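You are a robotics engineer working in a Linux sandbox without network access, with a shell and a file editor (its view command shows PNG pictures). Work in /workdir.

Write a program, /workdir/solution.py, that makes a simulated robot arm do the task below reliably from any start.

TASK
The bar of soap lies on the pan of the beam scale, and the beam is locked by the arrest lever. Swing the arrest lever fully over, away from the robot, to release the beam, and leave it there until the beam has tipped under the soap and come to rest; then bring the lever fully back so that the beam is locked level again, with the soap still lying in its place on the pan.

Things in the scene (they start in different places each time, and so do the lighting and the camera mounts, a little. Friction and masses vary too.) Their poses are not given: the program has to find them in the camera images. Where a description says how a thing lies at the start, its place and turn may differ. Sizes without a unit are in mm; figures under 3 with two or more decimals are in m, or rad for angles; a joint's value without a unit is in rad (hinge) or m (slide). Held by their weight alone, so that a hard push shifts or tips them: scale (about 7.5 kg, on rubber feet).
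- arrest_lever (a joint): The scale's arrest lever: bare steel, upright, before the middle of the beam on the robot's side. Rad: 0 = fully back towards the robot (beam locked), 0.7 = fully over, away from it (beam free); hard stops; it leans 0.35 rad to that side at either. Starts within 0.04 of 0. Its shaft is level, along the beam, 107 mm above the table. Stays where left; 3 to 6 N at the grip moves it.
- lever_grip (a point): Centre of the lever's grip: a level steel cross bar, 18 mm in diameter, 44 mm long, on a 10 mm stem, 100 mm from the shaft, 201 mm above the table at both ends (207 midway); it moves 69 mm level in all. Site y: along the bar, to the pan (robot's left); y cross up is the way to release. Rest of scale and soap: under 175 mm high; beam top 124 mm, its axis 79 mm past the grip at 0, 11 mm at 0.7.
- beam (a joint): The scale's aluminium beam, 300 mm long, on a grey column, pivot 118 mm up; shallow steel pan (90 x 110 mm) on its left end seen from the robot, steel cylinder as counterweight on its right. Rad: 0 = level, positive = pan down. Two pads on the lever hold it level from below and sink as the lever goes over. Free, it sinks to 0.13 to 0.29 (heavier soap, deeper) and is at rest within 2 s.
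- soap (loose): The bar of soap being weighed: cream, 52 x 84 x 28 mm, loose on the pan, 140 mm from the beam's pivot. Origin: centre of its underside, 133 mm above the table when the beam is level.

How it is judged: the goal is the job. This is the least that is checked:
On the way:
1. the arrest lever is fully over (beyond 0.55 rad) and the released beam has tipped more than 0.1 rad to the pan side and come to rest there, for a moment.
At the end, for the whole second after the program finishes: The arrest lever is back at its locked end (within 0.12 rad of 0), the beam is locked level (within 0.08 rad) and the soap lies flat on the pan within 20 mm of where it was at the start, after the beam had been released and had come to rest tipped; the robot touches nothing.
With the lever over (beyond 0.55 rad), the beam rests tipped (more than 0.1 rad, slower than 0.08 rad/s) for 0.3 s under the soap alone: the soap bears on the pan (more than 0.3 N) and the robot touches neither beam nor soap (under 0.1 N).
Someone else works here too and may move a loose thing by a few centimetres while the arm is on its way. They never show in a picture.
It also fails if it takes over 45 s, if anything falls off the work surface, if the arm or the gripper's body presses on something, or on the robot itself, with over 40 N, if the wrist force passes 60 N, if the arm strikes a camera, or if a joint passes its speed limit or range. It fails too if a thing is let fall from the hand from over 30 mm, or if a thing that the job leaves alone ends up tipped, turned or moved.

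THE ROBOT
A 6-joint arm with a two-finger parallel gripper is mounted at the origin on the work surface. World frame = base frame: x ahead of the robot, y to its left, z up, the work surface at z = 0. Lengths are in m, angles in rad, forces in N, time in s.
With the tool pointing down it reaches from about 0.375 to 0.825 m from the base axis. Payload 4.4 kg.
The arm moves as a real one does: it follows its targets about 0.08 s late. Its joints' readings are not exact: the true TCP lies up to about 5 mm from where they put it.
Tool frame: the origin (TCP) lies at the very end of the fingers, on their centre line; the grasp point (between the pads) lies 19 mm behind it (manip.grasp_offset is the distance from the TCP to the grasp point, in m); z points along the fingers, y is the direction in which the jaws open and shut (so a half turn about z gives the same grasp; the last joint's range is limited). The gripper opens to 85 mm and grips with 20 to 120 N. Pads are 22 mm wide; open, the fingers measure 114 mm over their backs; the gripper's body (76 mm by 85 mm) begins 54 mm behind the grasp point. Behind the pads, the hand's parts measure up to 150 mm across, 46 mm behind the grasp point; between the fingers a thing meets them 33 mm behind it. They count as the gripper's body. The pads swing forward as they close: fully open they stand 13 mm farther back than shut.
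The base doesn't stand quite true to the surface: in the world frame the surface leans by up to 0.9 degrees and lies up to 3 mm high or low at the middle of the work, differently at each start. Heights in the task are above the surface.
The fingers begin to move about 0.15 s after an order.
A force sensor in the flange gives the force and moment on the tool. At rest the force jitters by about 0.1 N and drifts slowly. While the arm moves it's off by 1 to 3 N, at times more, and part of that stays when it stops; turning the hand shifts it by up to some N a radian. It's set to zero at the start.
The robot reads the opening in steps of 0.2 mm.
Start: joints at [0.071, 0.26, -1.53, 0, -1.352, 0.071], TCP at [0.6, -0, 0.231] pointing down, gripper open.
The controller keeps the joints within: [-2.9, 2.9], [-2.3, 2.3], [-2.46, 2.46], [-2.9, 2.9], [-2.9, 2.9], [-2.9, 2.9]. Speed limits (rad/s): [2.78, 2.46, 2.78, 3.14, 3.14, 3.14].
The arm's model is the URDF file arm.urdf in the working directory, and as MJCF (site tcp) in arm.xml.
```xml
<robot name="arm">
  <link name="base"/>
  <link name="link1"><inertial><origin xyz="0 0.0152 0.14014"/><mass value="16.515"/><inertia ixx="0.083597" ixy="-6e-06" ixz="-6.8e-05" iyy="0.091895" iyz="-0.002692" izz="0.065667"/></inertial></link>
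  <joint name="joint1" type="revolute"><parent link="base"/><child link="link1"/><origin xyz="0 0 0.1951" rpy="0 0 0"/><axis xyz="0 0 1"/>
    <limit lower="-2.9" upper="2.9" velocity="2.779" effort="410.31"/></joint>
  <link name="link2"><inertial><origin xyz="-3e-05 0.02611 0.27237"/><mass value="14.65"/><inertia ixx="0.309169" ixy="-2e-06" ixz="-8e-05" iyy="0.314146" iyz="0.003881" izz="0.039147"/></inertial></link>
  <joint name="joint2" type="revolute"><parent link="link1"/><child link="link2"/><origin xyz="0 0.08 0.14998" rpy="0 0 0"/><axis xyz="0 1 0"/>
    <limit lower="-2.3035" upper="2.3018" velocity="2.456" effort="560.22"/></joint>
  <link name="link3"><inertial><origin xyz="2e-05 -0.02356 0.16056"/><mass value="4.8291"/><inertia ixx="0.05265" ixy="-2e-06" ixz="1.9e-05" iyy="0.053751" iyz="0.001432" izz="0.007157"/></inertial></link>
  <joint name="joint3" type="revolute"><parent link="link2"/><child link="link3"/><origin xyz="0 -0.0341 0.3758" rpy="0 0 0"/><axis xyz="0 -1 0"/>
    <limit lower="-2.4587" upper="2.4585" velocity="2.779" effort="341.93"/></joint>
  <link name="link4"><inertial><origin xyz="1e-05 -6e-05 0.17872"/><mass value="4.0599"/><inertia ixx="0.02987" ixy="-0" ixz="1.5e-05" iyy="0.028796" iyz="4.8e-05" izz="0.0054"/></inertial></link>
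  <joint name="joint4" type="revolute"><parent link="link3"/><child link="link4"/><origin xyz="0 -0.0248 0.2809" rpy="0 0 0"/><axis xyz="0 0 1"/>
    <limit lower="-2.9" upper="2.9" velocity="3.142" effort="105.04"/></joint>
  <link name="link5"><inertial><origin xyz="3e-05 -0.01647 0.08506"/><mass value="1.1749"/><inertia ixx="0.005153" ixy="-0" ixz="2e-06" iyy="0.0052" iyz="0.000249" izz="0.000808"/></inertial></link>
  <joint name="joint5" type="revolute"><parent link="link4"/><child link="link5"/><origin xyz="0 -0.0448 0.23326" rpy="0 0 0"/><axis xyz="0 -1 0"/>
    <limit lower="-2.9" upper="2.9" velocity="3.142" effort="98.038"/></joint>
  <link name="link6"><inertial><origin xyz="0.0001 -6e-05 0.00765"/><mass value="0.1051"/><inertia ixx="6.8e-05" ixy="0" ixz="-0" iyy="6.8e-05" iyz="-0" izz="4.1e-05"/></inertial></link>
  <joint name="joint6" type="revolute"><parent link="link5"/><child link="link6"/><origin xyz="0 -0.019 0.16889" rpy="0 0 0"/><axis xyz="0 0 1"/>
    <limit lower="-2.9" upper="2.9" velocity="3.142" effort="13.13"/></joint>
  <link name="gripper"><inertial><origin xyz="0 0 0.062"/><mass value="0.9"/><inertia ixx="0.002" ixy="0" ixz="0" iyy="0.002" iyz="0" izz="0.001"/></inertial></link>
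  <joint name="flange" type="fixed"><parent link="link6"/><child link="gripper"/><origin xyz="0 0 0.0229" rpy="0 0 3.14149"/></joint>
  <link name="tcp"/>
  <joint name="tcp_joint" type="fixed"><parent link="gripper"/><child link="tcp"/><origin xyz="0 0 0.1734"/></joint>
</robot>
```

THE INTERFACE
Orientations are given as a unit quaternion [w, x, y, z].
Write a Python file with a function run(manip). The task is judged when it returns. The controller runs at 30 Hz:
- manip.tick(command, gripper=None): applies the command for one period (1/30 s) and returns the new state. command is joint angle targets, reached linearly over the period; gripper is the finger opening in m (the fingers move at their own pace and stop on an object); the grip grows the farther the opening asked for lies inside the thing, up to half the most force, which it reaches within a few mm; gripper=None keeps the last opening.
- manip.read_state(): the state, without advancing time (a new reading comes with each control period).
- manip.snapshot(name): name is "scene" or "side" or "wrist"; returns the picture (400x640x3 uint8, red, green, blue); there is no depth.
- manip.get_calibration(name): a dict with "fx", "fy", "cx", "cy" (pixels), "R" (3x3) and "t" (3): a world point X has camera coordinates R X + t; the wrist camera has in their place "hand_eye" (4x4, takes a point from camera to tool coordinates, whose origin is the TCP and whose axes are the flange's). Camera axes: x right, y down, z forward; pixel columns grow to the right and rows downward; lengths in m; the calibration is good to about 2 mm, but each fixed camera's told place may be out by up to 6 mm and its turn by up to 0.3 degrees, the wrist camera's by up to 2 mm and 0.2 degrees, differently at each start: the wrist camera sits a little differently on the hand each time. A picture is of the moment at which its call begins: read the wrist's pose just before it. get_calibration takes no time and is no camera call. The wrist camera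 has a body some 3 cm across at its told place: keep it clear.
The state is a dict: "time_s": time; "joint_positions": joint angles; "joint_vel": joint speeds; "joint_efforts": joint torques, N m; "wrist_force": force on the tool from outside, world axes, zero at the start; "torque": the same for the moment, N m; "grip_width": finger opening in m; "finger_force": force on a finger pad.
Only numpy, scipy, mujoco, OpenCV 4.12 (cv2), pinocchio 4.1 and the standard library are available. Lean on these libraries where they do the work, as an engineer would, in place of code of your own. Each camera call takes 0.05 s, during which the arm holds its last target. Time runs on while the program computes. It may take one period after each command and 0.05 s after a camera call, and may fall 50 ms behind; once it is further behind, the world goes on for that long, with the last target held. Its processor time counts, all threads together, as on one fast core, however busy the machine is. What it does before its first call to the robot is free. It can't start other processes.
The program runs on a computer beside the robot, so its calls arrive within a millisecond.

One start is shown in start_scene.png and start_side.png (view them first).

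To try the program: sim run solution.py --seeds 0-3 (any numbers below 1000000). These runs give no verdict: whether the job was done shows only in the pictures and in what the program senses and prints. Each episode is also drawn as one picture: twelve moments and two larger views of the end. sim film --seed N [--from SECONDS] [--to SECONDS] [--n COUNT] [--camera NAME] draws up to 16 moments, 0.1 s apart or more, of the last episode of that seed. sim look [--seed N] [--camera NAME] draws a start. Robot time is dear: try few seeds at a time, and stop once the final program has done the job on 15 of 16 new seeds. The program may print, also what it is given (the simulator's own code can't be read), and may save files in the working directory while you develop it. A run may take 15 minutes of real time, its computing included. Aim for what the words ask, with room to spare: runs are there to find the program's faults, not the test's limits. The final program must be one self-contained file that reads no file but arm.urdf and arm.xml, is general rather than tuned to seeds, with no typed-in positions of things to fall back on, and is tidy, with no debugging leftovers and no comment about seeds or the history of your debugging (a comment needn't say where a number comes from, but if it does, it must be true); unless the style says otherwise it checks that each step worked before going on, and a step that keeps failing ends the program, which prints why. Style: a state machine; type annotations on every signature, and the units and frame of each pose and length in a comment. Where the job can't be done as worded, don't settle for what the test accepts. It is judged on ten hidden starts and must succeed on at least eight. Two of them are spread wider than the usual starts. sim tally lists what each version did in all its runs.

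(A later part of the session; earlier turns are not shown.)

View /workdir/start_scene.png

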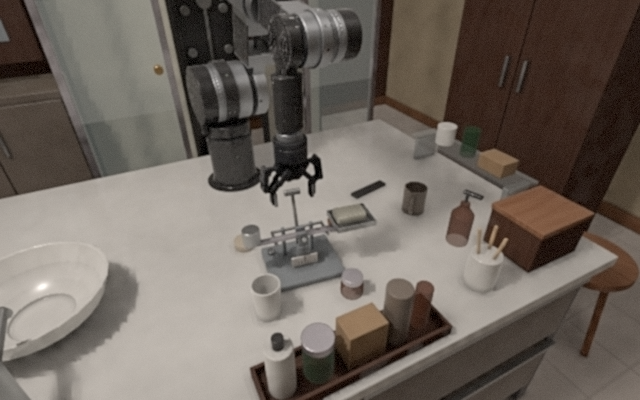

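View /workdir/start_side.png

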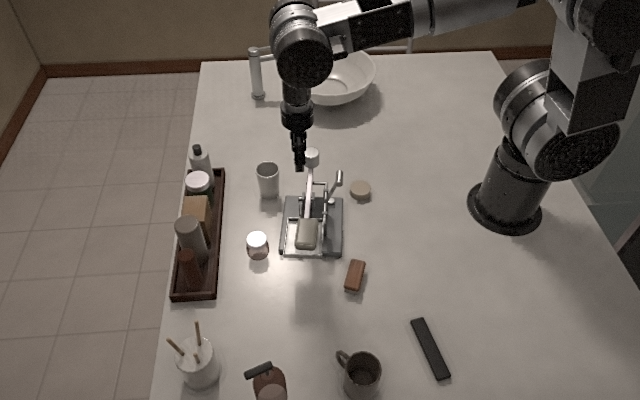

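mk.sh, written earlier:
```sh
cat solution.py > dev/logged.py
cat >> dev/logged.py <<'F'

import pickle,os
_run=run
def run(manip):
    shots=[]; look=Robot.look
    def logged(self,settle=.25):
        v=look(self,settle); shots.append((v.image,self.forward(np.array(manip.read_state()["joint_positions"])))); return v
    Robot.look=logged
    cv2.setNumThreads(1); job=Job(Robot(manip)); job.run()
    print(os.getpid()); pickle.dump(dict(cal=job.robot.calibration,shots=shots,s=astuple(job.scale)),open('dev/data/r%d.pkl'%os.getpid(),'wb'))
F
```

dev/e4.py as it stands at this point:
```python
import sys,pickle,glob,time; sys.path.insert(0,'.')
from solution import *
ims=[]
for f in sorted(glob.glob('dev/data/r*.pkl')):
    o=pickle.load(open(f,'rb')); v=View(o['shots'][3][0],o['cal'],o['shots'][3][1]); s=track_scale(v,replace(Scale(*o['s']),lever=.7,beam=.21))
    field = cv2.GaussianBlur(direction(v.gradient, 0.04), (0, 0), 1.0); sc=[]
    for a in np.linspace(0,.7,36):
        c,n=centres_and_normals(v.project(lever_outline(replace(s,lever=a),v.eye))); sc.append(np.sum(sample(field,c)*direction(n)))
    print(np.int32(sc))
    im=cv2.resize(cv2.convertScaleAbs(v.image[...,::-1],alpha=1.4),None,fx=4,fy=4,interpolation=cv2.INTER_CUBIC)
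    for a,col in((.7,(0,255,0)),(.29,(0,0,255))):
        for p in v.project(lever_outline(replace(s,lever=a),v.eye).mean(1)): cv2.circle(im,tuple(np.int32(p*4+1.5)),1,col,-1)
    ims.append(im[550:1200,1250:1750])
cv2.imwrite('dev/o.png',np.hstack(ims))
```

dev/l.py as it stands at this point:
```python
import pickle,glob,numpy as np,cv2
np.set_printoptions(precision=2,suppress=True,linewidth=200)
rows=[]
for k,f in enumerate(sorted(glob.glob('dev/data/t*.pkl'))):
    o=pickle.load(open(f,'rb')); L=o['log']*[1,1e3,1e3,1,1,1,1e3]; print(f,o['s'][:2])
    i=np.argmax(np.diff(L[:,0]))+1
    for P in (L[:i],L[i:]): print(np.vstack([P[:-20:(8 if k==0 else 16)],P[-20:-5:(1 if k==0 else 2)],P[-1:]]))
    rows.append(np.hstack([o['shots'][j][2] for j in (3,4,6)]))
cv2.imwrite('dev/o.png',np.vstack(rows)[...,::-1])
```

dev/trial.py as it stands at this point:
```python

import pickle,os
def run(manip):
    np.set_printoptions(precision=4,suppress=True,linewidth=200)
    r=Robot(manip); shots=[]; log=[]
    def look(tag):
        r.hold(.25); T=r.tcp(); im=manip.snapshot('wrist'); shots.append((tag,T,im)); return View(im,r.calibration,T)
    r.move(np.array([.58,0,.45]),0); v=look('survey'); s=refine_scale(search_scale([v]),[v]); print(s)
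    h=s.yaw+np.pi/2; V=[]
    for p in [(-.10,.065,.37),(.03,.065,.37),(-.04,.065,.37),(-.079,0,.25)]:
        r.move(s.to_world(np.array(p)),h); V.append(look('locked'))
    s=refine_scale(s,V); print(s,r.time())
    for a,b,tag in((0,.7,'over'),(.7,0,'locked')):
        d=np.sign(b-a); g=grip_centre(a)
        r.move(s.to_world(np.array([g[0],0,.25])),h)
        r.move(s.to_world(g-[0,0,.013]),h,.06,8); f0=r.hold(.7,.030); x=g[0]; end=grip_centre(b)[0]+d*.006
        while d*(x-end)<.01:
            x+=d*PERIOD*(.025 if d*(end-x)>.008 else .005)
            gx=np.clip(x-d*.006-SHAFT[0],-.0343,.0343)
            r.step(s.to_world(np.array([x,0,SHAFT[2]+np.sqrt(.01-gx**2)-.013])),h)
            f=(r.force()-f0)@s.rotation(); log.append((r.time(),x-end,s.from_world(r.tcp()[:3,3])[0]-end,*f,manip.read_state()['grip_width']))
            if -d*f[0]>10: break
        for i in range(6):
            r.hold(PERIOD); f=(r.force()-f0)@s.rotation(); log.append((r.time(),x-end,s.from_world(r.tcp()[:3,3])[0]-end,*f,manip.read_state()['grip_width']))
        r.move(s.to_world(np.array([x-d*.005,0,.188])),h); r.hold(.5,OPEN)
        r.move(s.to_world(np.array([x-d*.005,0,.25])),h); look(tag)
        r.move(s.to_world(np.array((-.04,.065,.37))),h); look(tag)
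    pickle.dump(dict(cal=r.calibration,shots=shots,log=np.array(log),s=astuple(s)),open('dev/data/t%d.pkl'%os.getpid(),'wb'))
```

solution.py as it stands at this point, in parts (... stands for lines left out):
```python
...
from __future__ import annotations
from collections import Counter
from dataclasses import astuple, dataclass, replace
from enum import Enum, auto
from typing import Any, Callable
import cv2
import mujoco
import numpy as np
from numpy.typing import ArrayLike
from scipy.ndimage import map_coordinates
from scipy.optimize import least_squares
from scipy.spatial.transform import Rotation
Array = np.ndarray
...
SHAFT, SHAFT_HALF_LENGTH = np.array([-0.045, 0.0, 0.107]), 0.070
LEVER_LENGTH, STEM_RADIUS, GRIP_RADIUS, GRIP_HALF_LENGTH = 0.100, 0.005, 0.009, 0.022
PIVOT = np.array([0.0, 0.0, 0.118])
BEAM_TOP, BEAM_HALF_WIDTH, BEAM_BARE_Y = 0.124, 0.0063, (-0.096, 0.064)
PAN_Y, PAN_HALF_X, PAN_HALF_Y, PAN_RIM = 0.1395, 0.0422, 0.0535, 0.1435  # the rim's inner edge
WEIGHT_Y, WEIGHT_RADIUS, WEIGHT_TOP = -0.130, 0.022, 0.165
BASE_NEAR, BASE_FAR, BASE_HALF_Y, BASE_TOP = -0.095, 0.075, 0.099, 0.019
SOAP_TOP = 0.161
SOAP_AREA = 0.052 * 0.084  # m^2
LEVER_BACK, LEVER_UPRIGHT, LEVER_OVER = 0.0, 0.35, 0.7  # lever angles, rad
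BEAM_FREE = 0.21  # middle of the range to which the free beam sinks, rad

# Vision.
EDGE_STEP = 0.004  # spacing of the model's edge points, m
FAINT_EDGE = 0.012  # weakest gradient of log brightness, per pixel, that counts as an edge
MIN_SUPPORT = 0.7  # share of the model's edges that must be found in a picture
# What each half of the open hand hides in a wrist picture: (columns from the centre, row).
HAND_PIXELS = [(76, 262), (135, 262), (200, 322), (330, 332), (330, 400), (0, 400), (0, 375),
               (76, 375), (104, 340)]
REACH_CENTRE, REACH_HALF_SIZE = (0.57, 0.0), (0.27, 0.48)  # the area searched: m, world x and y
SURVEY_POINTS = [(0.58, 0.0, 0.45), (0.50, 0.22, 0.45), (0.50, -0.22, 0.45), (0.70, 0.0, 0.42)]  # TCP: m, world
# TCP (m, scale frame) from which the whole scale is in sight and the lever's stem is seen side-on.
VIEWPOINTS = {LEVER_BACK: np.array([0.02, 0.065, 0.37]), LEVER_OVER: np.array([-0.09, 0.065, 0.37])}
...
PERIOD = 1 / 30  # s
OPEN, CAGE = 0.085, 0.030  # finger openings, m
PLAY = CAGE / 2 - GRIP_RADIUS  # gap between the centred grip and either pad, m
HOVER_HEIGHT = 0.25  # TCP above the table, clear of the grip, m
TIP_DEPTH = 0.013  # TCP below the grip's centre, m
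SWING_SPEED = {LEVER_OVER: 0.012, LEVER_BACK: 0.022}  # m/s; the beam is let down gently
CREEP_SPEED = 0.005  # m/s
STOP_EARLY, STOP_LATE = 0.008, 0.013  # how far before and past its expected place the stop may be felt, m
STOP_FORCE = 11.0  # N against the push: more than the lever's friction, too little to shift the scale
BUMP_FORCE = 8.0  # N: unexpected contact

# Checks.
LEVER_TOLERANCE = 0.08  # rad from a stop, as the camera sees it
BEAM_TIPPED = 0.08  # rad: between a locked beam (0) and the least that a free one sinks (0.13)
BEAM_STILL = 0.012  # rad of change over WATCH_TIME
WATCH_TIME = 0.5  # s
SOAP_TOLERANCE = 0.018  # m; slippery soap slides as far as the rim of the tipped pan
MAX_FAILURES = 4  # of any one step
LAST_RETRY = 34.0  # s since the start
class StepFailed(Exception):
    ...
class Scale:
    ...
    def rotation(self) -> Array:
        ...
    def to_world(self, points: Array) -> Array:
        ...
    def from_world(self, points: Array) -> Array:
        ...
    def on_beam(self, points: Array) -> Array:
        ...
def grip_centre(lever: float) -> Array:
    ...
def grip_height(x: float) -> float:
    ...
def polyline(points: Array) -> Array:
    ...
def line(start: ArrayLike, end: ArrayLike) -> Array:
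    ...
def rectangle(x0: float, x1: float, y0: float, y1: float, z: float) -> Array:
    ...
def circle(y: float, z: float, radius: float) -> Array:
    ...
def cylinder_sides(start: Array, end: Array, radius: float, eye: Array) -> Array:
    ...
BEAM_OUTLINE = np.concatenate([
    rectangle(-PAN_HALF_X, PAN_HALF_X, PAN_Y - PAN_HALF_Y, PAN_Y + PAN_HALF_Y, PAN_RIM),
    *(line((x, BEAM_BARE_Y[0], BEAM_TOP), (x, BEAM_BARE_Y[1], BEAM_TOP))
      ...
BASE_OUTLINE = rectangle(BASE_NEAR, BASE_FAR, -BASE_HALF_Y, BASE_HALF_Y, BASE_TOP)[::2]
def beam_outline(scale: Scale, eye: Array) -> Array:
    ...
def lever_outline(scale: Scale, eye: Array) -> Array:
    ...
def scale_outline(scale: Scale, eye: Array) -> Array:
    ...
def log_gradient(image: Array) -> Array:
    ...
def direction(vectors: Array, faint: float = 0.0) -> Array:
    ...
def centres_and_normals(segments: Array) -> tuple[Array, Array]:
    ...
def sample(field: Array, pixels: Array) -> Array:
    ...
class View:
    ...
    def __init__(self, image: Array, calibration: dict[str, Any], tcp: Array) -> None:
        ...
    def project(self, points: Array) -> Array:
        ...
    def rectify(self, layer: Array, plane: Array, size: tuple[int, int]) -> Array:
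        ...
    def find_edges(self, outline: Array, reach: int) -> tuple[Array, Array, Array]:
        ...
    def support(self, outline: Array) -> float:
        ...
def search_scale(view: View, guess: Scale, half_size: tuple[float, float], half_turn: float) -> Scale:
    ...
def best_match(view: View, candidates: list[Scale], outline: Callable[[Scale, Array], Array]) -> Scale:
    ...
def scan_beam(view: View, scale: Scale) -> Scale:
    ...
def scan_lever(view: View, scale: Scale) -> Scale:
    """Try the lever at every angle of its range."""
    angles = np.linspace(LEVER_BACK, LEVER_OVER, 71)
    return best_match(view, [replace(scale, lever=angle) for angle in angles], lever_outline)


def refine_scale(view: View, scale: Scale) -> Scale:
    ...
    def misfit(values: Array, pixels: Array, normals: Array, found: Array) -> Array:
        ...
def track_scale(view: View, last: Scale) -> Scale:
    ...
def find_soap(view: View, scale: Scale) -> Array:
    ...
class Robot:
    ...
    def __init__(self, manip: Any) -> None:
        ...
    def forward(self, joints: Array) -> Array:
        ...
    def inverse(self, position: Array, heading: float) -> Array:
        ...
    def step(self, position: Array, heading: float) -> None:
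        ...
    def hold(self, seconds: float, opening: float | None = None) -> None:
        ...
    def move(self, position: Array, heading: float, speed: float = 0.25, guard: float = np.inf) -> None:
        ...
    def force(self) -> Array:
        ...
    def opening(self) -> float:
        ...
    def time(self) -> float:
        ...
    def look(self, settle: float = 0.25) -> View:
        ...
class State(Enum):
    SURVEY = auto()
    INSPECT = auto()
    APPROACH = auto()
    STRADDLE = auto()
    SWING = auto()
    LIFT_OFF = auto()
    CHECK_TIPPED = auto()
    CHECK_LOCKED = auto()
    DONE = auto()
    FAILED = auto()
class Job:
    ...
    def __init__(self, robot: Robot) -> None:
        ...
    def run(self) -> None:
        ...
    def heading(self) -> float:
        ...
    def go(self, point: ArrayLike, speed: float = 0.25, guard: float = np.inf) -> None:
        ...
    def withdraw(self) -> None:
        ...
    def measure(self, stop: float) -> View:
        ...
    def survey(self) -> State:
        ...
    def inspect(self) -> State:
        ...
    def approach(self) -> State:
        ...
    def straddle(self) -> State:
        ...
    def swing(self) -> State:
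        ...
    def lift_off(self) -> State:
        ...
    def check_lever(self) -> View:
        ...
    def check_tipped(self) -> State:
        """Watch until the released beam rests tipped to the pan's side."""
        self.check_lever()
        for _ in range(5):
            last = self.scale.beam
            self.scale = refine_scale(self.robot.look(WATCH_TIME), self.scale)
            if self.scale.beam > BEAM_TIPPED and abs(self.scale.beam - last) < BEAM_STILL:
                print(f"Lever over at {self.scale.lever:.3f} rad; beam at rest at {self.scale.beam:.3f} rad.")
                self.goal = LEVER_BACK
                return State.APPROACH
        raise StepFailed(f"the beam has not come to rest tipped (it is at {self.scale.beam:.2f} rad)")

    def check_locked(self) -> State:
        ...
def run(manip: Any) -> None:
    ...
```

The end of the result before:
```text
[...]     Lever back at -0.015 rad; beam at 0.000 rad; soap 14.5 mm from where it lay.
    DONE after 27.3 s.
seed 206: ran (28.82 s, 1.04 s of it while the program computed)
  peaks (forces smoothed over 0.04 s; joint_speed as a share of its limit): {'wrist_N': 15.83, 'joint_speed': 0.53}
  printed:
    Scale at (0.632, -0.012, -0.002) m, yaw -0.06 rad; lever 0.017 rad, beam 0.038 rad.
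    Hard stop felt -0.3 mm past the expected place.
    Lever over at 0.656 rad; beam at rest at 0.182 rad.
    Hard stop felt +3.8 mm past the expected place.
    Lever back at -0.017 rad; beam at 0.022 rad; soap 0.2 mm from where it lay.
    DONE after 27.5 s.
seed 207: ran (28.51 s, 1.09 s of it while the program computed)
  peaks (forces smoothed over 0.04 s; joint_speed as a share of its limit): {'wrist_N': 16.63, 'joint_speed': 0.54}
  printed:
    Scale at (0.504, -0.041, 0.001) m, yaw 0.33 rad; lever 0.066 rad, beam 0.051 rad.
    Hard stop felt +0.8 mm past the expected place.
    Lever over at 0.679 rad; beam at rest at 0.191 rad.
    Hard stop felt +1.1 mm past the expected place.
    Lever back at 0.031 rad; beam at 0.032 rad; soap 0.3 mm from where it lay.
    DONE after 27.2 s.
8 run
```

```bash
cd /workdir; sh dev/mk.sh; sim run dev/logged.py --seeds 201,202,206 | grep -E "seed|Lever over"; cat > dev/e7.py <<'E'
import sys,pickle,glob,time; sys.path.insert(0,'.')
from solution import *
ims=[]
for f in sorted(glob.glob('dev/data/r*.pkl')):
    o=pickle.load(open(f,'rb')); v=View(o['shots'][3][0],o['cal'],o['shots'][3][1]); s=track_scale(v,replace(Scale(*o['s']),lever=.7,beam=.21))
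    s1=scan_lever(v,s); s2=refine_scale(v,s1); print(f,s.lever,s1.lever,s2.lever)
    im=cv2.resize(cv2.convertScaleAbs(v.image[...,::-1],alpha=1.4),None,fx=4,fy=4,interpolation=cv2.INTER_CUBIC)
    for a,col in((.7,(0,255,0)),(s2.lever,(0,0,255))):
        for p in v.project(lever_outline(replace(s2,lever=a),v.eye).mean(1)): cv2.circle(im,tuple(np.int32(p*4+1.5)),2,col,-1)
    ims.append(im[700:1150,1380:1760])
cv2.imwrite('dev/o.png',np.vstack([np.hstack(ims[:3]),np.hstack(ims[3:6])]))
E
python3 dev/e7.py
```

View /workdir/dev/o.png

```text
seed 201: ran (45.53 s, 2.62 s of it while the program computed)
    Lever over at 0.617 rad; beam at rest at 0.252 rad.
seed 202: ran (28.82 s, 1.38 s of it while the program computed)
    Lever over at 0.655 rad; beam at rest at 0.234 rad.
seed 206: ran (29.58 s, 1.25 s of it while the program computed)
    Lever over at 0.653 rad; beam at rest at 0.182 rad.
seed 201 drawn, picture: /workdir/pics/film_37_201.png
seed 202 drawn, picture: /workdir/pics/film_37_202.png
seed 206 drawn, picture: /workdir/pics/film_37_206.png
dev/data/r22979.pkl 0.7234496456464571 0.7 0.7235233579896357
dev/data/r22980.pkl 0.7514223387723223 0.64 0.6237905610535465
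dev/data/r22982.pkl 0.7126837483596523 0.7 0.7133963235476816
dev/data/r3653.pkl 0.6953321969051712 0.65 0.6228532870205999
dev/data/r3654.pkl 0.6936007816471043 0.65 0.654731090394836
dev/data/r3657.pkl 0.7045588374835468 0.66 0.6512965673394264
```

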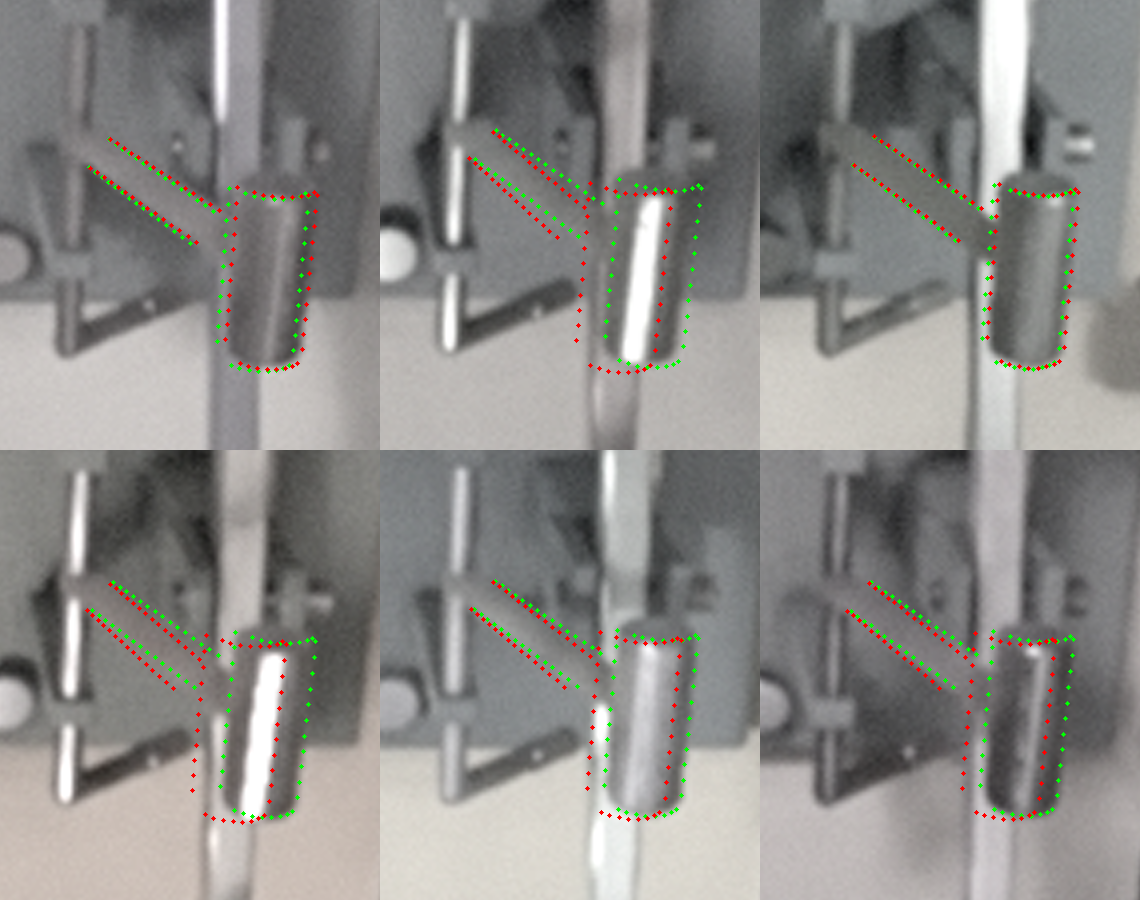

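```bash
cd /workdir; cat > dev/e8.py <<'E'
import sys,pickle,glob,time; sys.path.insert(0,'.')
from solution import *; import solution
np.set_printoptions(precision=2,suppress=True,linewidth=250)
D=[]
for f in sorted(glob.glob('dev/data/r*.pkl')):
    o=pickle.load(open(f,'rb'))
    for j,l in((1,0),(3,.7),(-3,.7),(-1,0)): D.append((View(o['shots'][j][0],o['cal'],o['shots'][j][1]),o['s'],l))
for f in sorted(glob.glob('dev/data/t*.pkl')):
    o=pickle.load(open(f,'rb'))
    for j,l in((1,0),(2,0),(6,.7),(8,0)): D.append((View(o['shots'][j][2],o['cal'],o['shots'][j][1]),o['s'],l))
D=[(v,track_scale(v,replace(Scale(*s),lever=l,beam=.3*l)),l) for v,s,l in sorted(D,key=lambda d:d[2])]
print('track',np.array([s.lever-l for v,s,l in D]))
A=np.linspace(0,.7,71)
for name,sl in(('all',slice(None)),('nosides',slice(22,None)),('stem',slice(38,None))):
  for faint in(.02,.01):
    out=[];err=[]
    for v,s,l in D:
        g=direction(v.gradient,faint)
        e=np.int32(np.rint(v.project(s.to_world(SHAFT+np.array([[0,-.07,0],[0,.07,0]]))))); cv2.line(g,e[0],e[1],(0,0),11)
        field=cv2.GaussianBlur(g,(0,0),1.0); sc=[]
        for a in A:
            c,n=centres_and_normals(v.project(lever_outline(replace(s,lever=a),v.eye)[sl])); sc.append(np.sum(sample(field,c)*direction(n)))
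        sc=np.array(sc); out.append(sc[abs(A-l)>.125].max()/sc[abs(A-l)<.125].max()); err.append(abs(A[sc.argmax()]-l))
    print(name,faint,'worst ratio',max(out).round(2),'err',np.array(err))
E
python3 dev/e8.py
```

```text
track [ 0.01 -0.    0.   -0.    0.01 -0.   -0.01 -0.01  0.02 -0.02  0.01 -0.01  0.04  0.03  0.    0.03  0.03  0.01  0.02  0.01  0.01  0.02  0.02  0.05 -0.02  0.01  0.01 -0.   -0.   -0.01 -0.    0.    0.    0.    0.01  0.01]
all 0.02 worst ratio 0.64 err [0.01 0.   0.   0.   0.   0.   0.   0.   0.01 0.   0.   0.   0.03 0.02 0.   0.07 0.02 0.01 0.02 0.01 0.01 0.   0.   0.06 0.06 0.   0.   0.05 0.05 0.05 0.   0.04 0.04 0.   0.   0.  ]
all 0.01 worst ratio 0.7 err [0.   0.   0.   0.   0.   0.   0.   0.   0.01 0.   0.   0.   0.03 0.02 0.   0.07 0.02 0.01 0.02 0.   0.01 0.   0.   0.06 0.06 0.   0.   0.05 0.05 0.05 0.05 0.04 0.04 0.   0.   0.  ]
nosides 0.02 worst ratio 1.09 err [0.02 0.   0.   0.   0.01 0.   0.   0.   0.02 0.   0.   0.   0.07 0.03 0.04 0.05 0.04 0.03 0.05 0.01 0.   0.   0.   0.03 0.05 0.   0.   0.05 0.21 0.06 0.06 0.02 0.02 0.01 0.   0.  ]
nosides 0.01 worst ratio 1.03 err [0.01 0.   0.   0.   0.01 0.   0.   0.   0.02 0.   0.   0.   0.07 0.03 0.04 0.05 0.04 0.03 0.05 0.01 0.   0.   0.   0.01 0.05 0.   0.   0.06 0.21 0.06 0.06 0.02 0.02 0.01 0.   0.  ]
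stem 0.02 worst ratio 1.09 err [0.01 0.   0.   0.   0.02 0.   0.   0.   0.01 0.   0.   0.   0.08 0.02 0.04 0.1  0.03 0.05 0.08 0.01 0.03 0.   0.   0.12 0.14 0.   0.01 0.1  0.15 0.09 0.08 0.03 0.03 0.01 0.02 0.  ]
stem 0.01 worst ratio 1.06 err [0.01 0.   0.   0.   0.03 0.   0.   0.   0.01 0.   0.   0.   0.08 0.02 0.04 0.1  0.03 0.05 0.09 0.   0.01 0.   0.   0.12 0.14 0.   0.01 0.1  0.15 0.09 0.07 0.03 0.03 0.02 0.02 0.  ]
```

```bash
cd /workdir; python3 - <<'E'
s=open('solution.py').read()
def rep(a,b):
    global s
    assert s.count(a)==1,a
    s=s.replace(a,b)
rep('''    """Try the lever at every angle of its range."""
    angles = np.linspace(LEVER_BACK, LEVER_OVER, 71)
    return best_match(view, [replace(scale, lever=angle) for angle in angles], lever_outline)
''','''    """Try the lever at every angle of its range, and move it if it clearly stands elsewhere."""
    angles = np.linspace(LEVER_BACK, LEVER_OVER, 71)
    best = best_match(view, [replace(scale, lever=angle) for angle in angles], lever_outline)
    return best if abs(best.lever - scale.lever) > GLINT_ERROR else scale
''')
rep("MIN_SUPPORT = 0.7","GLINT_ERROR = 0.125  # rad by which a glint on the grip, taken for its edge, may shift the lever's best match\nMIN_SUPPORT = 0.7")
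rep("LEVER_TOLERANCE = 0.08","LEVER_TOLERANCE = 0.10")
rep('''                self.goal = LEVER_BACK
''','''                self.scale = replace(self.scale, lever=LEVER_OVER)  # the stop felt is surer than the picture
                self.goal = LEVER_BACK
''')
open('solution.py','w').write(s)
E
sim run solution.py --seeds 201 | grep -v drawn;  sim run solution.py --seeds 300-307 | grep -v drawn
```

```text
seed 201: ran (28.68 s, 0.93 s of it while the program computed)
  peaks (forces smoothed over 0.04 s; joint_speed as a share of its limit): {'wrist_N': 16.49, 'joint_speed': 0.54}
  printed:
    Scale at (0.542, 0.039, -0.006) m, yaw -0.09 rad; lever -0.004 rad, beam 0.028 rad.
    Hard stop felt -0.7 mm past the expected place.
    Lever over at 0.694 rad; beam at rest at 0.245 rad.
    Hard stop felt +3.5 mm past the expected place.
    Lever back at -0.011 rad; beam at 0.024 rad; soap 0.3 mm from where it lay.
    DONE after 27.4 s.
1 run
seed 300: ran (28.55 s, 1.03 s of it while the program computed)
  peaks (forces smoothed over 0.04 s; joint_speed as a share of its limit): {'wrist_N': 14.91, 'joint_speed': 0.5}
  printed:
    Scale at (0.560, 0.131, 0.002) m, yaw -0.35 rad; lever 0.006 rad, beam 0.011 rad.
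    Hard stop felt -2.3 mm past the expected place.
    Lever over at 0.707 rad; beam at rest at 0.174 rad.
    Hard stop felt +4.8 mm past the expected place.
    Lever back at -0.015 rad; beam at 0.022 rad; soap 8.6 mm from where it lay.
    DONE after 27.2 s.
seed 301: ran (29.62 s, 1.2 s of it while the program computed)
  peaks (forces smoothed over 0.04 s; joint_speed as a share of its limit): {'wrist_N': 13.17, 'joint_speed': 0.54}
  printed:
    Scale at (0.625, -0.142, -0.004) m, yaw 0.08 rad; lever 0.044 rad, beam -0.008 rad.
    Hard stop felt +4.2 mm past the expected place.
    Lever over at 0.679 rad; beam at rest at 0.259 rad.
    Hard stop felt +1.2 mm past the expected place.
    Lever back at 0.005 rad; beam at -0.032 rad; soap 6.5 mm from where it lay.
    DONE after 28.3 s.
seed 302: ran (28.5 s, 1.02 s of it while the program computed)
  peaks (forces smoothed over 0.04 s; joint_speed as a share of its limit): {'wrist_N': 24.76, 'joint_speed': 0.54}
  printed:
    Scale at (0.597, -0.167, 0.000) m, yaw -0.34 rad; lever 0.078 rad, beam 0.034 rad.
    Hard stop felt -0.2 mm past the expected place.
    Lever over at 0.686 rad; beam at rest at 0.294 rad.
    Hard stop felt +3.8 mm past the expected place.
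    Lever back at 0.033 rad; beam at 0.013 rad; soap 0.2 mm from where it lay.
    DONE after 27.2 s.
seed 303: ran (28.83 s, 1.12 s of it while the program computed)
  peaks (forces smoothed over 0.04 s; joint_speed as a share of its limit): {'wrist_N': 17.49, 'joint_speed': 0.53}
  printed:
    Scale at (0.498, 0.049, -0.002) m, yaw -0.07 rad; lever 0.032 rad, beam 0.010 rad.
    Hard stop felt +0.1 mm past the expected place.
    Lever over at 0.713 rad; beam at rest at 0.204 rad.
    Hard stop felt +3.3 mm past the expected place.
    Lever back at -0.001 rad; beam at -0.012 rad; soap 12.5 mm from where it lay.
    DONE after 27.5 s.
seed 304: ran (29.31 s, 1.09 s of it while the program computed)
  peaks (forces smoothed over 0.04 s; joint_speed as a share of its limit): {'wrist_N': 16.45, 'joint_speed': 0.53}
  printed:
    Scale at (0.493, 0.136, -0.002) m, yaw 0.48 rad; lever 0.007 rad, beam 0.017 rad.
    Hard stop felt +0.9 mm past the expected place.
    Lever over at 0.709 rad; beam at rest at 0.157 rad.
    Hard stop felt +2.7 mm past the expected place.
    Lever back at -0.012 rad; beam at 0.017 rad; soap 0.1 mm from where it lay.
    DONE after 28.0 s.
seed 305: ran (29.03 s, 1.22 s of it while the program computed)
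  peaks (forces smoothed over 0.04 s; joint_speed as a share of its limit): {'wrist_N': 15.4, 'joint_speed': 0.54}
  printed:
    Scale at (0.602, 0.169, -0.002) m, yaw -0.02 rad; lever 0.007 rad, beam 0.151 rad.
    Hard stop felt +0.3 mm past the expected place.
    Lever over at 0.708 rad; beam at rest at 0.186 rad.
    Hard stop felt +3.3 mm past the expected place.
    Lever back at -0.007 rad; beam at -0.036 rad; soap 4.3 mm from where it lay.
    DONE after 27.7 s.
seed 306: ran (28.87 s, 0.99 s of it while the program computed)
  peaks (forces smoothed over 0.04 s; joint_speed as a share of its limit): {'wrist_N': 16.12, 'joint_speed': 0.54}
  printed:
    Scale at (0.516, 0.046, 0.003) m, yaw 0.02 rad; lever 0.017 rad, beam -0.018 rad.
    Hard stop felt -0.5 mm past the expected place.
    Lever over at 0.670 rad; beam at rest at 0.127 rad.
    Hard stop felt +4.0 mm past the expected place.
    Lever back at -0.001 rad; beam at -0.031 rad; soap 0.6 mm from where it lay.
    DONE after 27.6 s.
seed 307: ran (29.43 s, 1.28 s of it while the program computed)
  peaks (forces smoothed over 0.04 s; joint_speed as a share of its limit): {'wrist_N': 16.01, 'joint_speed': 0.54}
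  printed:
    Scale at (0.552, 0.206, -0.001) m, yaw 0.52 rad; lever 0.010 rad, beam 0.007 rad.
    Hard stop felt -0.9 mm past the expected place.
    Lever over at 0.714 rad; beam at rest at 0.187 rad.
    Hard stop felt +4.7 mm past the expected place.
    Lever back at -0.003 rad; beam at -0.034 rad; soap 13.7 mm from where it lay.
    DONE after 28.1 s.
8 run
```

```bash
cd /workdir; sh dev/mk.sh; python3 - <<'E'
s=open('dev/logged.py').read()
s=s.replace("    Robot.look=logged\n","""    Robot.look=logged
    log=[]
    class M:
        def __getattr__(self,n): return getattr(manip,n)
        def tick(self,*a):
            st=manip.tick(*a); log.append((st['time_s'],*st['wrist_force'],st['grip_width']*1e3)); return st
""").replace("job=Job(Robot(manip)); job.run()\n    print(os","job=Job(Robot(M())); job.run()\n    print(os").replace("shots=shots,","shots=shots,log=np.array(log),")
open('dev/logged.py','w').write(s)
E
mkdir -p dev/old; mv dev/data/r*.pkl dev/old; sim run dev/logged.py --seeds 302,305,306 | grep -v drawn; cat > dev/e9.py <<'E'
import sys,pickle,glob,time; sys.path.insert(0,'.')
from solution import *
np.set_printoptions(precision=2,suppress=True,linewidth=250)
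ims=[]
for f in sorted(glob.glob('dev/data/r*.pkl')):
    o=pickle.load(open(f,'rb')); L=o['log']; F=np.linalg.norm(L[:,1:4],axis=1); i=F.argmax(); print(f,np.array(o['s']))
    if F[i]>19: print(L[i-15:i+12]); print(L[200:700:10])
    V=[View(im,o['cal'],T) for im,T in o['shots']]
    s=refine_scale(V[0],search_scale(V[0],Scale(*REACH_CENTRE),REACH_HALF_SIZE,1.5)); v=V[1]; a=search_scale(v,s,(.06,.06),.28); b=scan_beam(v,a); c=refine_scale(v,b); d=refine_scale(v,c)
    for q in(s,a,b,c,d): print(np.array(astuple(q))*1e3,v.support(beam_outline(q,v.eye)))
    im=cv2.resize(cv2.convertScaleAbs(v.image[...,::-1],alpha=1.4),None,fx=3,fy=3,interpolation=cv2.INTER_CUBIC)
    for p in v.project(scale_outline(d,v.eye).mean(1)): cv2.circle(im,tuple(np.int32(p*3+1)),1,(0,255,0),-1)
    ims.append(im[:1100,600:1150])
cv2.imwrite('dev/o.png',np.hstack(ims))
E
python3 dev/e9.py
```

View /workdir/dev/o.png

```text
seed 302: ran (28.99 s, 1.41 s of it while the program computed)
  peaks (forces smoothed over 0.04 s; joint_speed as a share of its limit): {'wrist_N': 22.6, 'joint_speed': 0.54}
  printed:
    Scale at (0.597, -0.167, 0.000) m, yaw -0.34 rad; lever 0.079 rad, beam 0.034 rad.
    Hard stop felt +0.1 mm past the expected place.
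    Lever over at 0.691 rad; beam at rest at 0.193 rad.
    Hard stop felt +4.2 mm past the expected place.
    Lever back at 0.026 rad; beam at 0.019 rad; soap 0.6 mm from where it lay.
    DONE after 27.7 s.
    15225
seed 305: ran (29.17 s, 1.42 s of it while the program computed)
  peaks (forces smoothed over 0.04 s; joint_speed as a share of its limit): {'wrist_N': 15.91, 'joint_speed': 0.54}
  printed:
    Scale at (0.602, 0.172, 0.003) m, yaw -0.03 rad; lever 0.027 rad, beam 0.262 rad.
    Hard stop felt +0.4 mm past the expected place.
    Lever over at 0.708 rad; beam at rest at 0.186 rad.
    Hard stop felt +3.2 mm past the expected place.
    Lever back at -0.005 rad; beam at -0.038 rad; soap 5.7 mm from where it lay.
    DONE after 27.9 s.
    15226
seed 306: ran (29.76 s, 1.26 s of it while the program computed)
  peaks (forces smoothed over 0.04 s; joint_speed as a share of its limit): {'wrist_N': 17.24, 'joint_speed': 0.54}
  printed:
    Scale at (0.516, 0.046, 0.003) m, yaw 0.02 rad; lever 0.018 rad, beam -0.020 rad.
    Hard stop felt +0.0 mm past the expected place.
    Lever over at 0.670 rad; beam at rest at 0.137 rad.
    Hard stop felt +4.0 mm past the expected place.
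    Lever back at -0.001 rad; beam at -0.031 rad; soap 0.2 mm from where it lay.
    DONE after 28.5 s.
    15229
3 run
dev/data/r15225.pkl [ 0.6  -0.17 -0.   -0.34  0.03  0.02]
[[ 12.95  -8.69   5.76   7.06  30.05]
 [ 12.98  -8.49   5.87   7.39  30.05]
 [ 13.02  -8.16   5.71   7.51  30.05]
 [ 13.05  -8.88   5.78   8.16  30.05]
 [ 13.08  -9.67   6.09   8.33  30.05]
 [ 13.12  -9.96   6.24   8.84  30.05]
 [ 13.15 -11.03   6.49   9.78  30.05]
 [ 13.18 -11.46   6.84  10.43  30.05]
 [ 13.22 -12.28   7.07  11.03  30.05]
 [ 13.25 -12.85   7.41  11.79  30.05]
 [ 13.28 -13.36   7.71  12.65  30.05]
 [ 13.32 -13.6    8.47  12.8   30.05]
 [ 13.35 -14.56   8.51  13.9   30.05]
 [ 13.38 -15.15   8.72  14.63  30.05]
 [ 13.42 -15.51   8.69  15.25  30.05]
 [ 13.45 -15.83   8.95  15.84  30.05]
 [ 13.48 -15.78   9.13  15.71  30.05]
 [ 13.52 -15.72   9.2   15.75  30.05]
 [ 13.55 -15.51   8.8   14.42  30.05]
 [ 13.58 -11.16   7.81  12.45  30.05]
 [ 13.62  -6.69   7.16  12.38  30.05]
 [ 13.65  -3.95   4.91   8.14  30.05]
 [ 13.68  -2.43   2.99   3.49  30.05]
 [ 13.72  -1.59   2.18   0.86  30.05]
 [ 13.75  -1.04   1.89  -0.06  30.05]
 [ 13.78  -0.83   1.7    0.05  31.44]
 [ 13.82  -1.03   1.92   0.21  35.82]]
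[[  7.72  -6.03   2.96   4.28  30.05]
 [  8.05  -3.4    4.66  -2.64  30.05]
 [  8.38  -3.27   4.91  -2.72  30.05]
 [  8.72  -3.79   5.24  -1.94  30.05]
 [  9.05  -3.97   6.02   1.04  30.05]
 [  9.38  -4.23   5.66   2.96  30.05]
 [  9.72  -4.62   4.2    3.37  30.05]
 [ 10.05  -5.12   2.57   3.63  30.05]
 [ 10.38  -4.86   2.88   3.1   30.05]
 [ 10.72  -4.7    3.23   3.08  30.05]
 [ 11.05  -4.31   2.78   3.31  30.05]
 [ 11.38  -3.99   3.03   2.36  30.05]
 [ 11.72  -4.35   3.1    2.85  30.05]
 [ 12.05  -4.73   3.44   2.67  30.05]
 [ 12.38  -4.77   3.26   3.51  30.05]
 [ 12.72  -4.61   3.96   3.26  30.05]
 [ 13.05  -8.88   5.78   8.16  30.05]
 [ 13.38 -15.15   8.72  14.63  30.05]
 [ 13.72  -1.59   2.18   0.86  30.05]
 [ 14.05  -0.9    1.65  -0.04  70.05]
 [ 14.38  -1.41   1.33  -0.97  84.97]
 [ 14.72  -0.63   0.88   0.68  84.97]
 [ 15.05  -0.78   0.4   -1.16  84.97]
 [ 15.38  -1.88   2.27  -0.23  84.97]
 [ 16.    -1.27   1.85   0.18  84.97]
 [ 16.33  -1.02   1.6   -0.2   84.97]
 [ 16.72  -2.36   2.63   0.6   84.97]
 [ 17.05   0.04  -0.24   0.49  84.97]
 [ 17.38  -0.71   1.3   -1.34  84.97]
 [ 17.92  -0.77   1.52  -0.55  84.97]
 [ 18.25  -1.27   2.81   0.52  84.97]
 [ 18.58  -1.03   1.61   0.09  84.97]
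 [ 18.92  -1.11   1.73  -0.23  84.97]
 [ 19.25  -0.75   1.44  -0.12  51.14]
 [ 19.58  -1.09   1.53   0.06  30.05]
 [ 19.92  -0.65   1.52  -0.11  30.05]
 [ 20.25   3.01   1.62   2.84  30.05]
 [ 20.58   1.4   -0.8    2.21  30.05]
 [ 20.92   1.35   0.03   2.95  30.05]
 [ 21.25   1.96   1.12   2.14  30.05]
 [ 21.58   1.3    0.96   1.94  30.05]
 [ 21.92   1.34   1.24   1.98  30.05]
 [ 22.25   1.24   1.21   2.12  30.05]
 [ 22.58   1.    -0.83   0.76  30.05]
 [ 22.92   1.21   0.55   1.78  30.05]
 [ 23.25   2.01   1.51  -1.04  30.05]
 [ 23.58   1.19   1.62   0.39  30.05]
 [ 23.92   1.36   1.07   1.86  30.05]
 [ 24.25   1.28   0.87   2.79  30.05]
 [ 24.58   2.05   1.2   -0.42  30.05]]
[ 592.82 -166.09   -1.13 -334.78  -56.02   43.02] 0.5428571428571428
[ 595.82 -169.09   -1.13 -334.78  -56.02   43.02] 0.780952380952381
[ 595.82 -169.09   -1.13 -334.78  -56.02   30.  ] 0.7619047619047619
[ 597.35 -168.58   -1.18 -335.6   -79.88   43.13] 0.9523809523809523
[ 597.36 -168.58   -1.2  -335.55  -80.22   43.89] 0.9523809523809523
dev/data/r15226.pkl [ 0.6   0.17 -0.   -0.05 -0.   -0.04]
[599.77 164.29   8.06 -32.91  25.35  29.54] 0.3333333333333333
[602.77 170.29   8.06 -67.91  25.35  29.54] 0.7333333333333333
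[602.77 170.29   8.06 -67.91  25.35 -30.  ] 0.7285714285714285
[603.56 168.43  -0.29 -42.29   0.14  -7.76] 0.9666666666666667
[603.48 167.88  -1.17 -42.93  -2.46  -6.27] 0.9523809523809523
dev/data/r15229.pkl [ 0.52  0.05  0.    0.02 -0.   -0.03]
[[ 13.19  -7.33  -3.06   2.86  30.05]
 [ 13.22  -7.9   -2.87   3.05  30.05]
 [ 13.26  -7.51  -2.78   3.04  30.05]
 [ 13.29  -7.34  -3.11   3.01  30.05]
 [ 13.32  -7.78  -2.77   3.13  30.05]
 [ 13.36  -7.91  -2.99   3.33  30.05]
 [ 13.39  -8.87  -2.82   4.33  30.05]
 [ 13.43  -9.6   -2.83   5.54  30.05]
 [ 13.46 -10.57  -2.71   6.01  30.05]
 [ 13.49 -11.47  -2.43   6.96  30.05]
 [ 13.53 -11.99  -2.66   8.08  30.05]
 [ 13.56 -13.08  -2.39   8.68  30.05]
 [ 13.59 -13.58  -2.73   9.57  30.05]
 [ 13.62 -14.54  -2.57  10.65  30.05]
 [ 13.66 -15.2   -2.54  11.19  30.05]
 [ 13.69 -16.01  -2.73  12.21  30.05]
 [ 13.72 -16.16  -2.54  11.94  30.05]
 [ 13.76 -16.27  -2.53  11.72  30.05]
 [ 13.79 -16.12  -2.71  11.72  30.05]
 [ 13.82 -16.09  -2.85   8.93  30.05]
 [ 13.86 -13.38  -2.29   1.97  30.05]
 [ 13.89 -10.55  -1.46   0.88  30.05]
 [ 13.93  -8.44  -0.49   1.73  30.05]
 [ 13.96  -7.03  -1.25   1.74  30.05]
 [ 13.99  -5.77  -1.58   1.    30.05]
 [ 14.03  -4.23  -1.53   0.27  30.05]
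 [ 14.06  -3.91  -2.08   0.23  31.44]]
[[  7.56  -9.04  -6.18   2.44  30.05]
 [  7.89  -8.79  -5.86   2.65  30.05]
 [  8.22  -9.16  -2.83   3.95  30.05]
 [  8.56  -9.4   -3.39   4.29  30.05]
 [  8.89  -8.24   2.55   1.14  30.05]
 [  9.22  -8.66   1.27   2.96  30.05]
 [  9.56  -7.98   0.65   3.46  30.05]
 [  9.89  -8.37   0.93   3.5   30.05]
 [ 10.22  -8.07   1.24   2.8   30.05]
 [ 10.56  -8.13   1.12   3.    30.05]
 [ 10.89  -7.79   0.86   3.3   30.05]
 [ 11.22  -7.98  -0.6    3.01  30.05]
 [ 11.56  -7.55  -1.27   3.74  30.05]
 [ 11.89  -7.24  -2.79   3.6   30.05]
 [ 12.22  -7.67  -3.71   2.23  30.05]
 [ 12.56  -7.67  -3.5    2.55  30.05]
 [ 12.89  -7.35  -3.14   3.16  30.05]
 [ 13.22  -7.9   -2.87   3.05  30.05]
 [ 13.56 -13.08  -2.39   8.68  30.05]
 [ 13.89 -10.55  -1.46   0.88  30.05]
 [ 14.22  -3.63  -1.86   0.33  55.52]
 [ 14.56  -2.89  -1.24  -1.28  84.97]
 [ 14.89  -4.    -1.85   0.91  84.97]
 [ 15.22  -4.61  -1.45  -0.16  84.97]
 [ 15.56  -4.15  -0.51   1.34  84.97]
 [ 15.89  -4.37  -2.    -0.69  84.97]
 [ 16.49  -3.59  -1.35  -0.13  84.97]
 [ 16.93  -3.73  -1.47   0.15  84.97]
 [ 17.26  -3.76  -1.58  -0.11  84.97]
 [ 17.64  -4.08  -0.89   1.42  84.97]
 [ 17.98  -4.13  -2.51  -0.6   84.97]
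 [ 18.31  -3.94  -1.87  -0.61  84.97]
 [ 18.82  -3.56  -1.67   0.39  84.97]
 [ 19.15  -4.45  -1.36  -0.5   84.97]
 [ 19.48  -3.79  -1.22   0.32  84.97]
 [ 19.82  -3.67  -2.26   0.12  83.58]
 [ 20.15  -3.52  -1.99   0.23  35.62]
 [ 20.48  -3.29  -2.02   0.56  30.05]
 [ 20.82  -1.88  -1.74  -1.99  30.05]
 [ 21.15   0.34  -3.16   2.88  30.05]
 [ 21.48  -0.42  -1.49   2.73  30.05]
 [ 21.82  -1.1   -1.79   2.06  30.05]
 [ 22.15  -1.26  -2.06   1.61  30.05]
 [ 22.48  -1.07  -1.29   1.75  30.05]
 [ 22.82  -1.23  -1.75   1.78  30.05]
 [ 23.15  -1.17  -1.51   1.57  30.05]
 [ 23.48  -1.65  -0.96   1.14  30.05]
 [ 23.82  -1.66  -1.54   1.72  30.05]
 [ 24.15  -1.31  -0.9   -1.19  30.05]
 [ 24.48  -1.26  -1.15   1.49  30.05]]
[511.26  45.03   2.49  22.48  15.25  16.33] 0.4380952380952381
[517.26  45.03   2.49  22.48  15.25  16.33] 0.7761904761904762
[517.26  45.03   2.49  22.48  15.25 -10.  ] 0.8714285714285714
[516.18  45.85   3.72  18.61  15.07 -19.58] 0.9
[516.18  45.85   3.77  18.55  15.18 -20.02] 0.9
```

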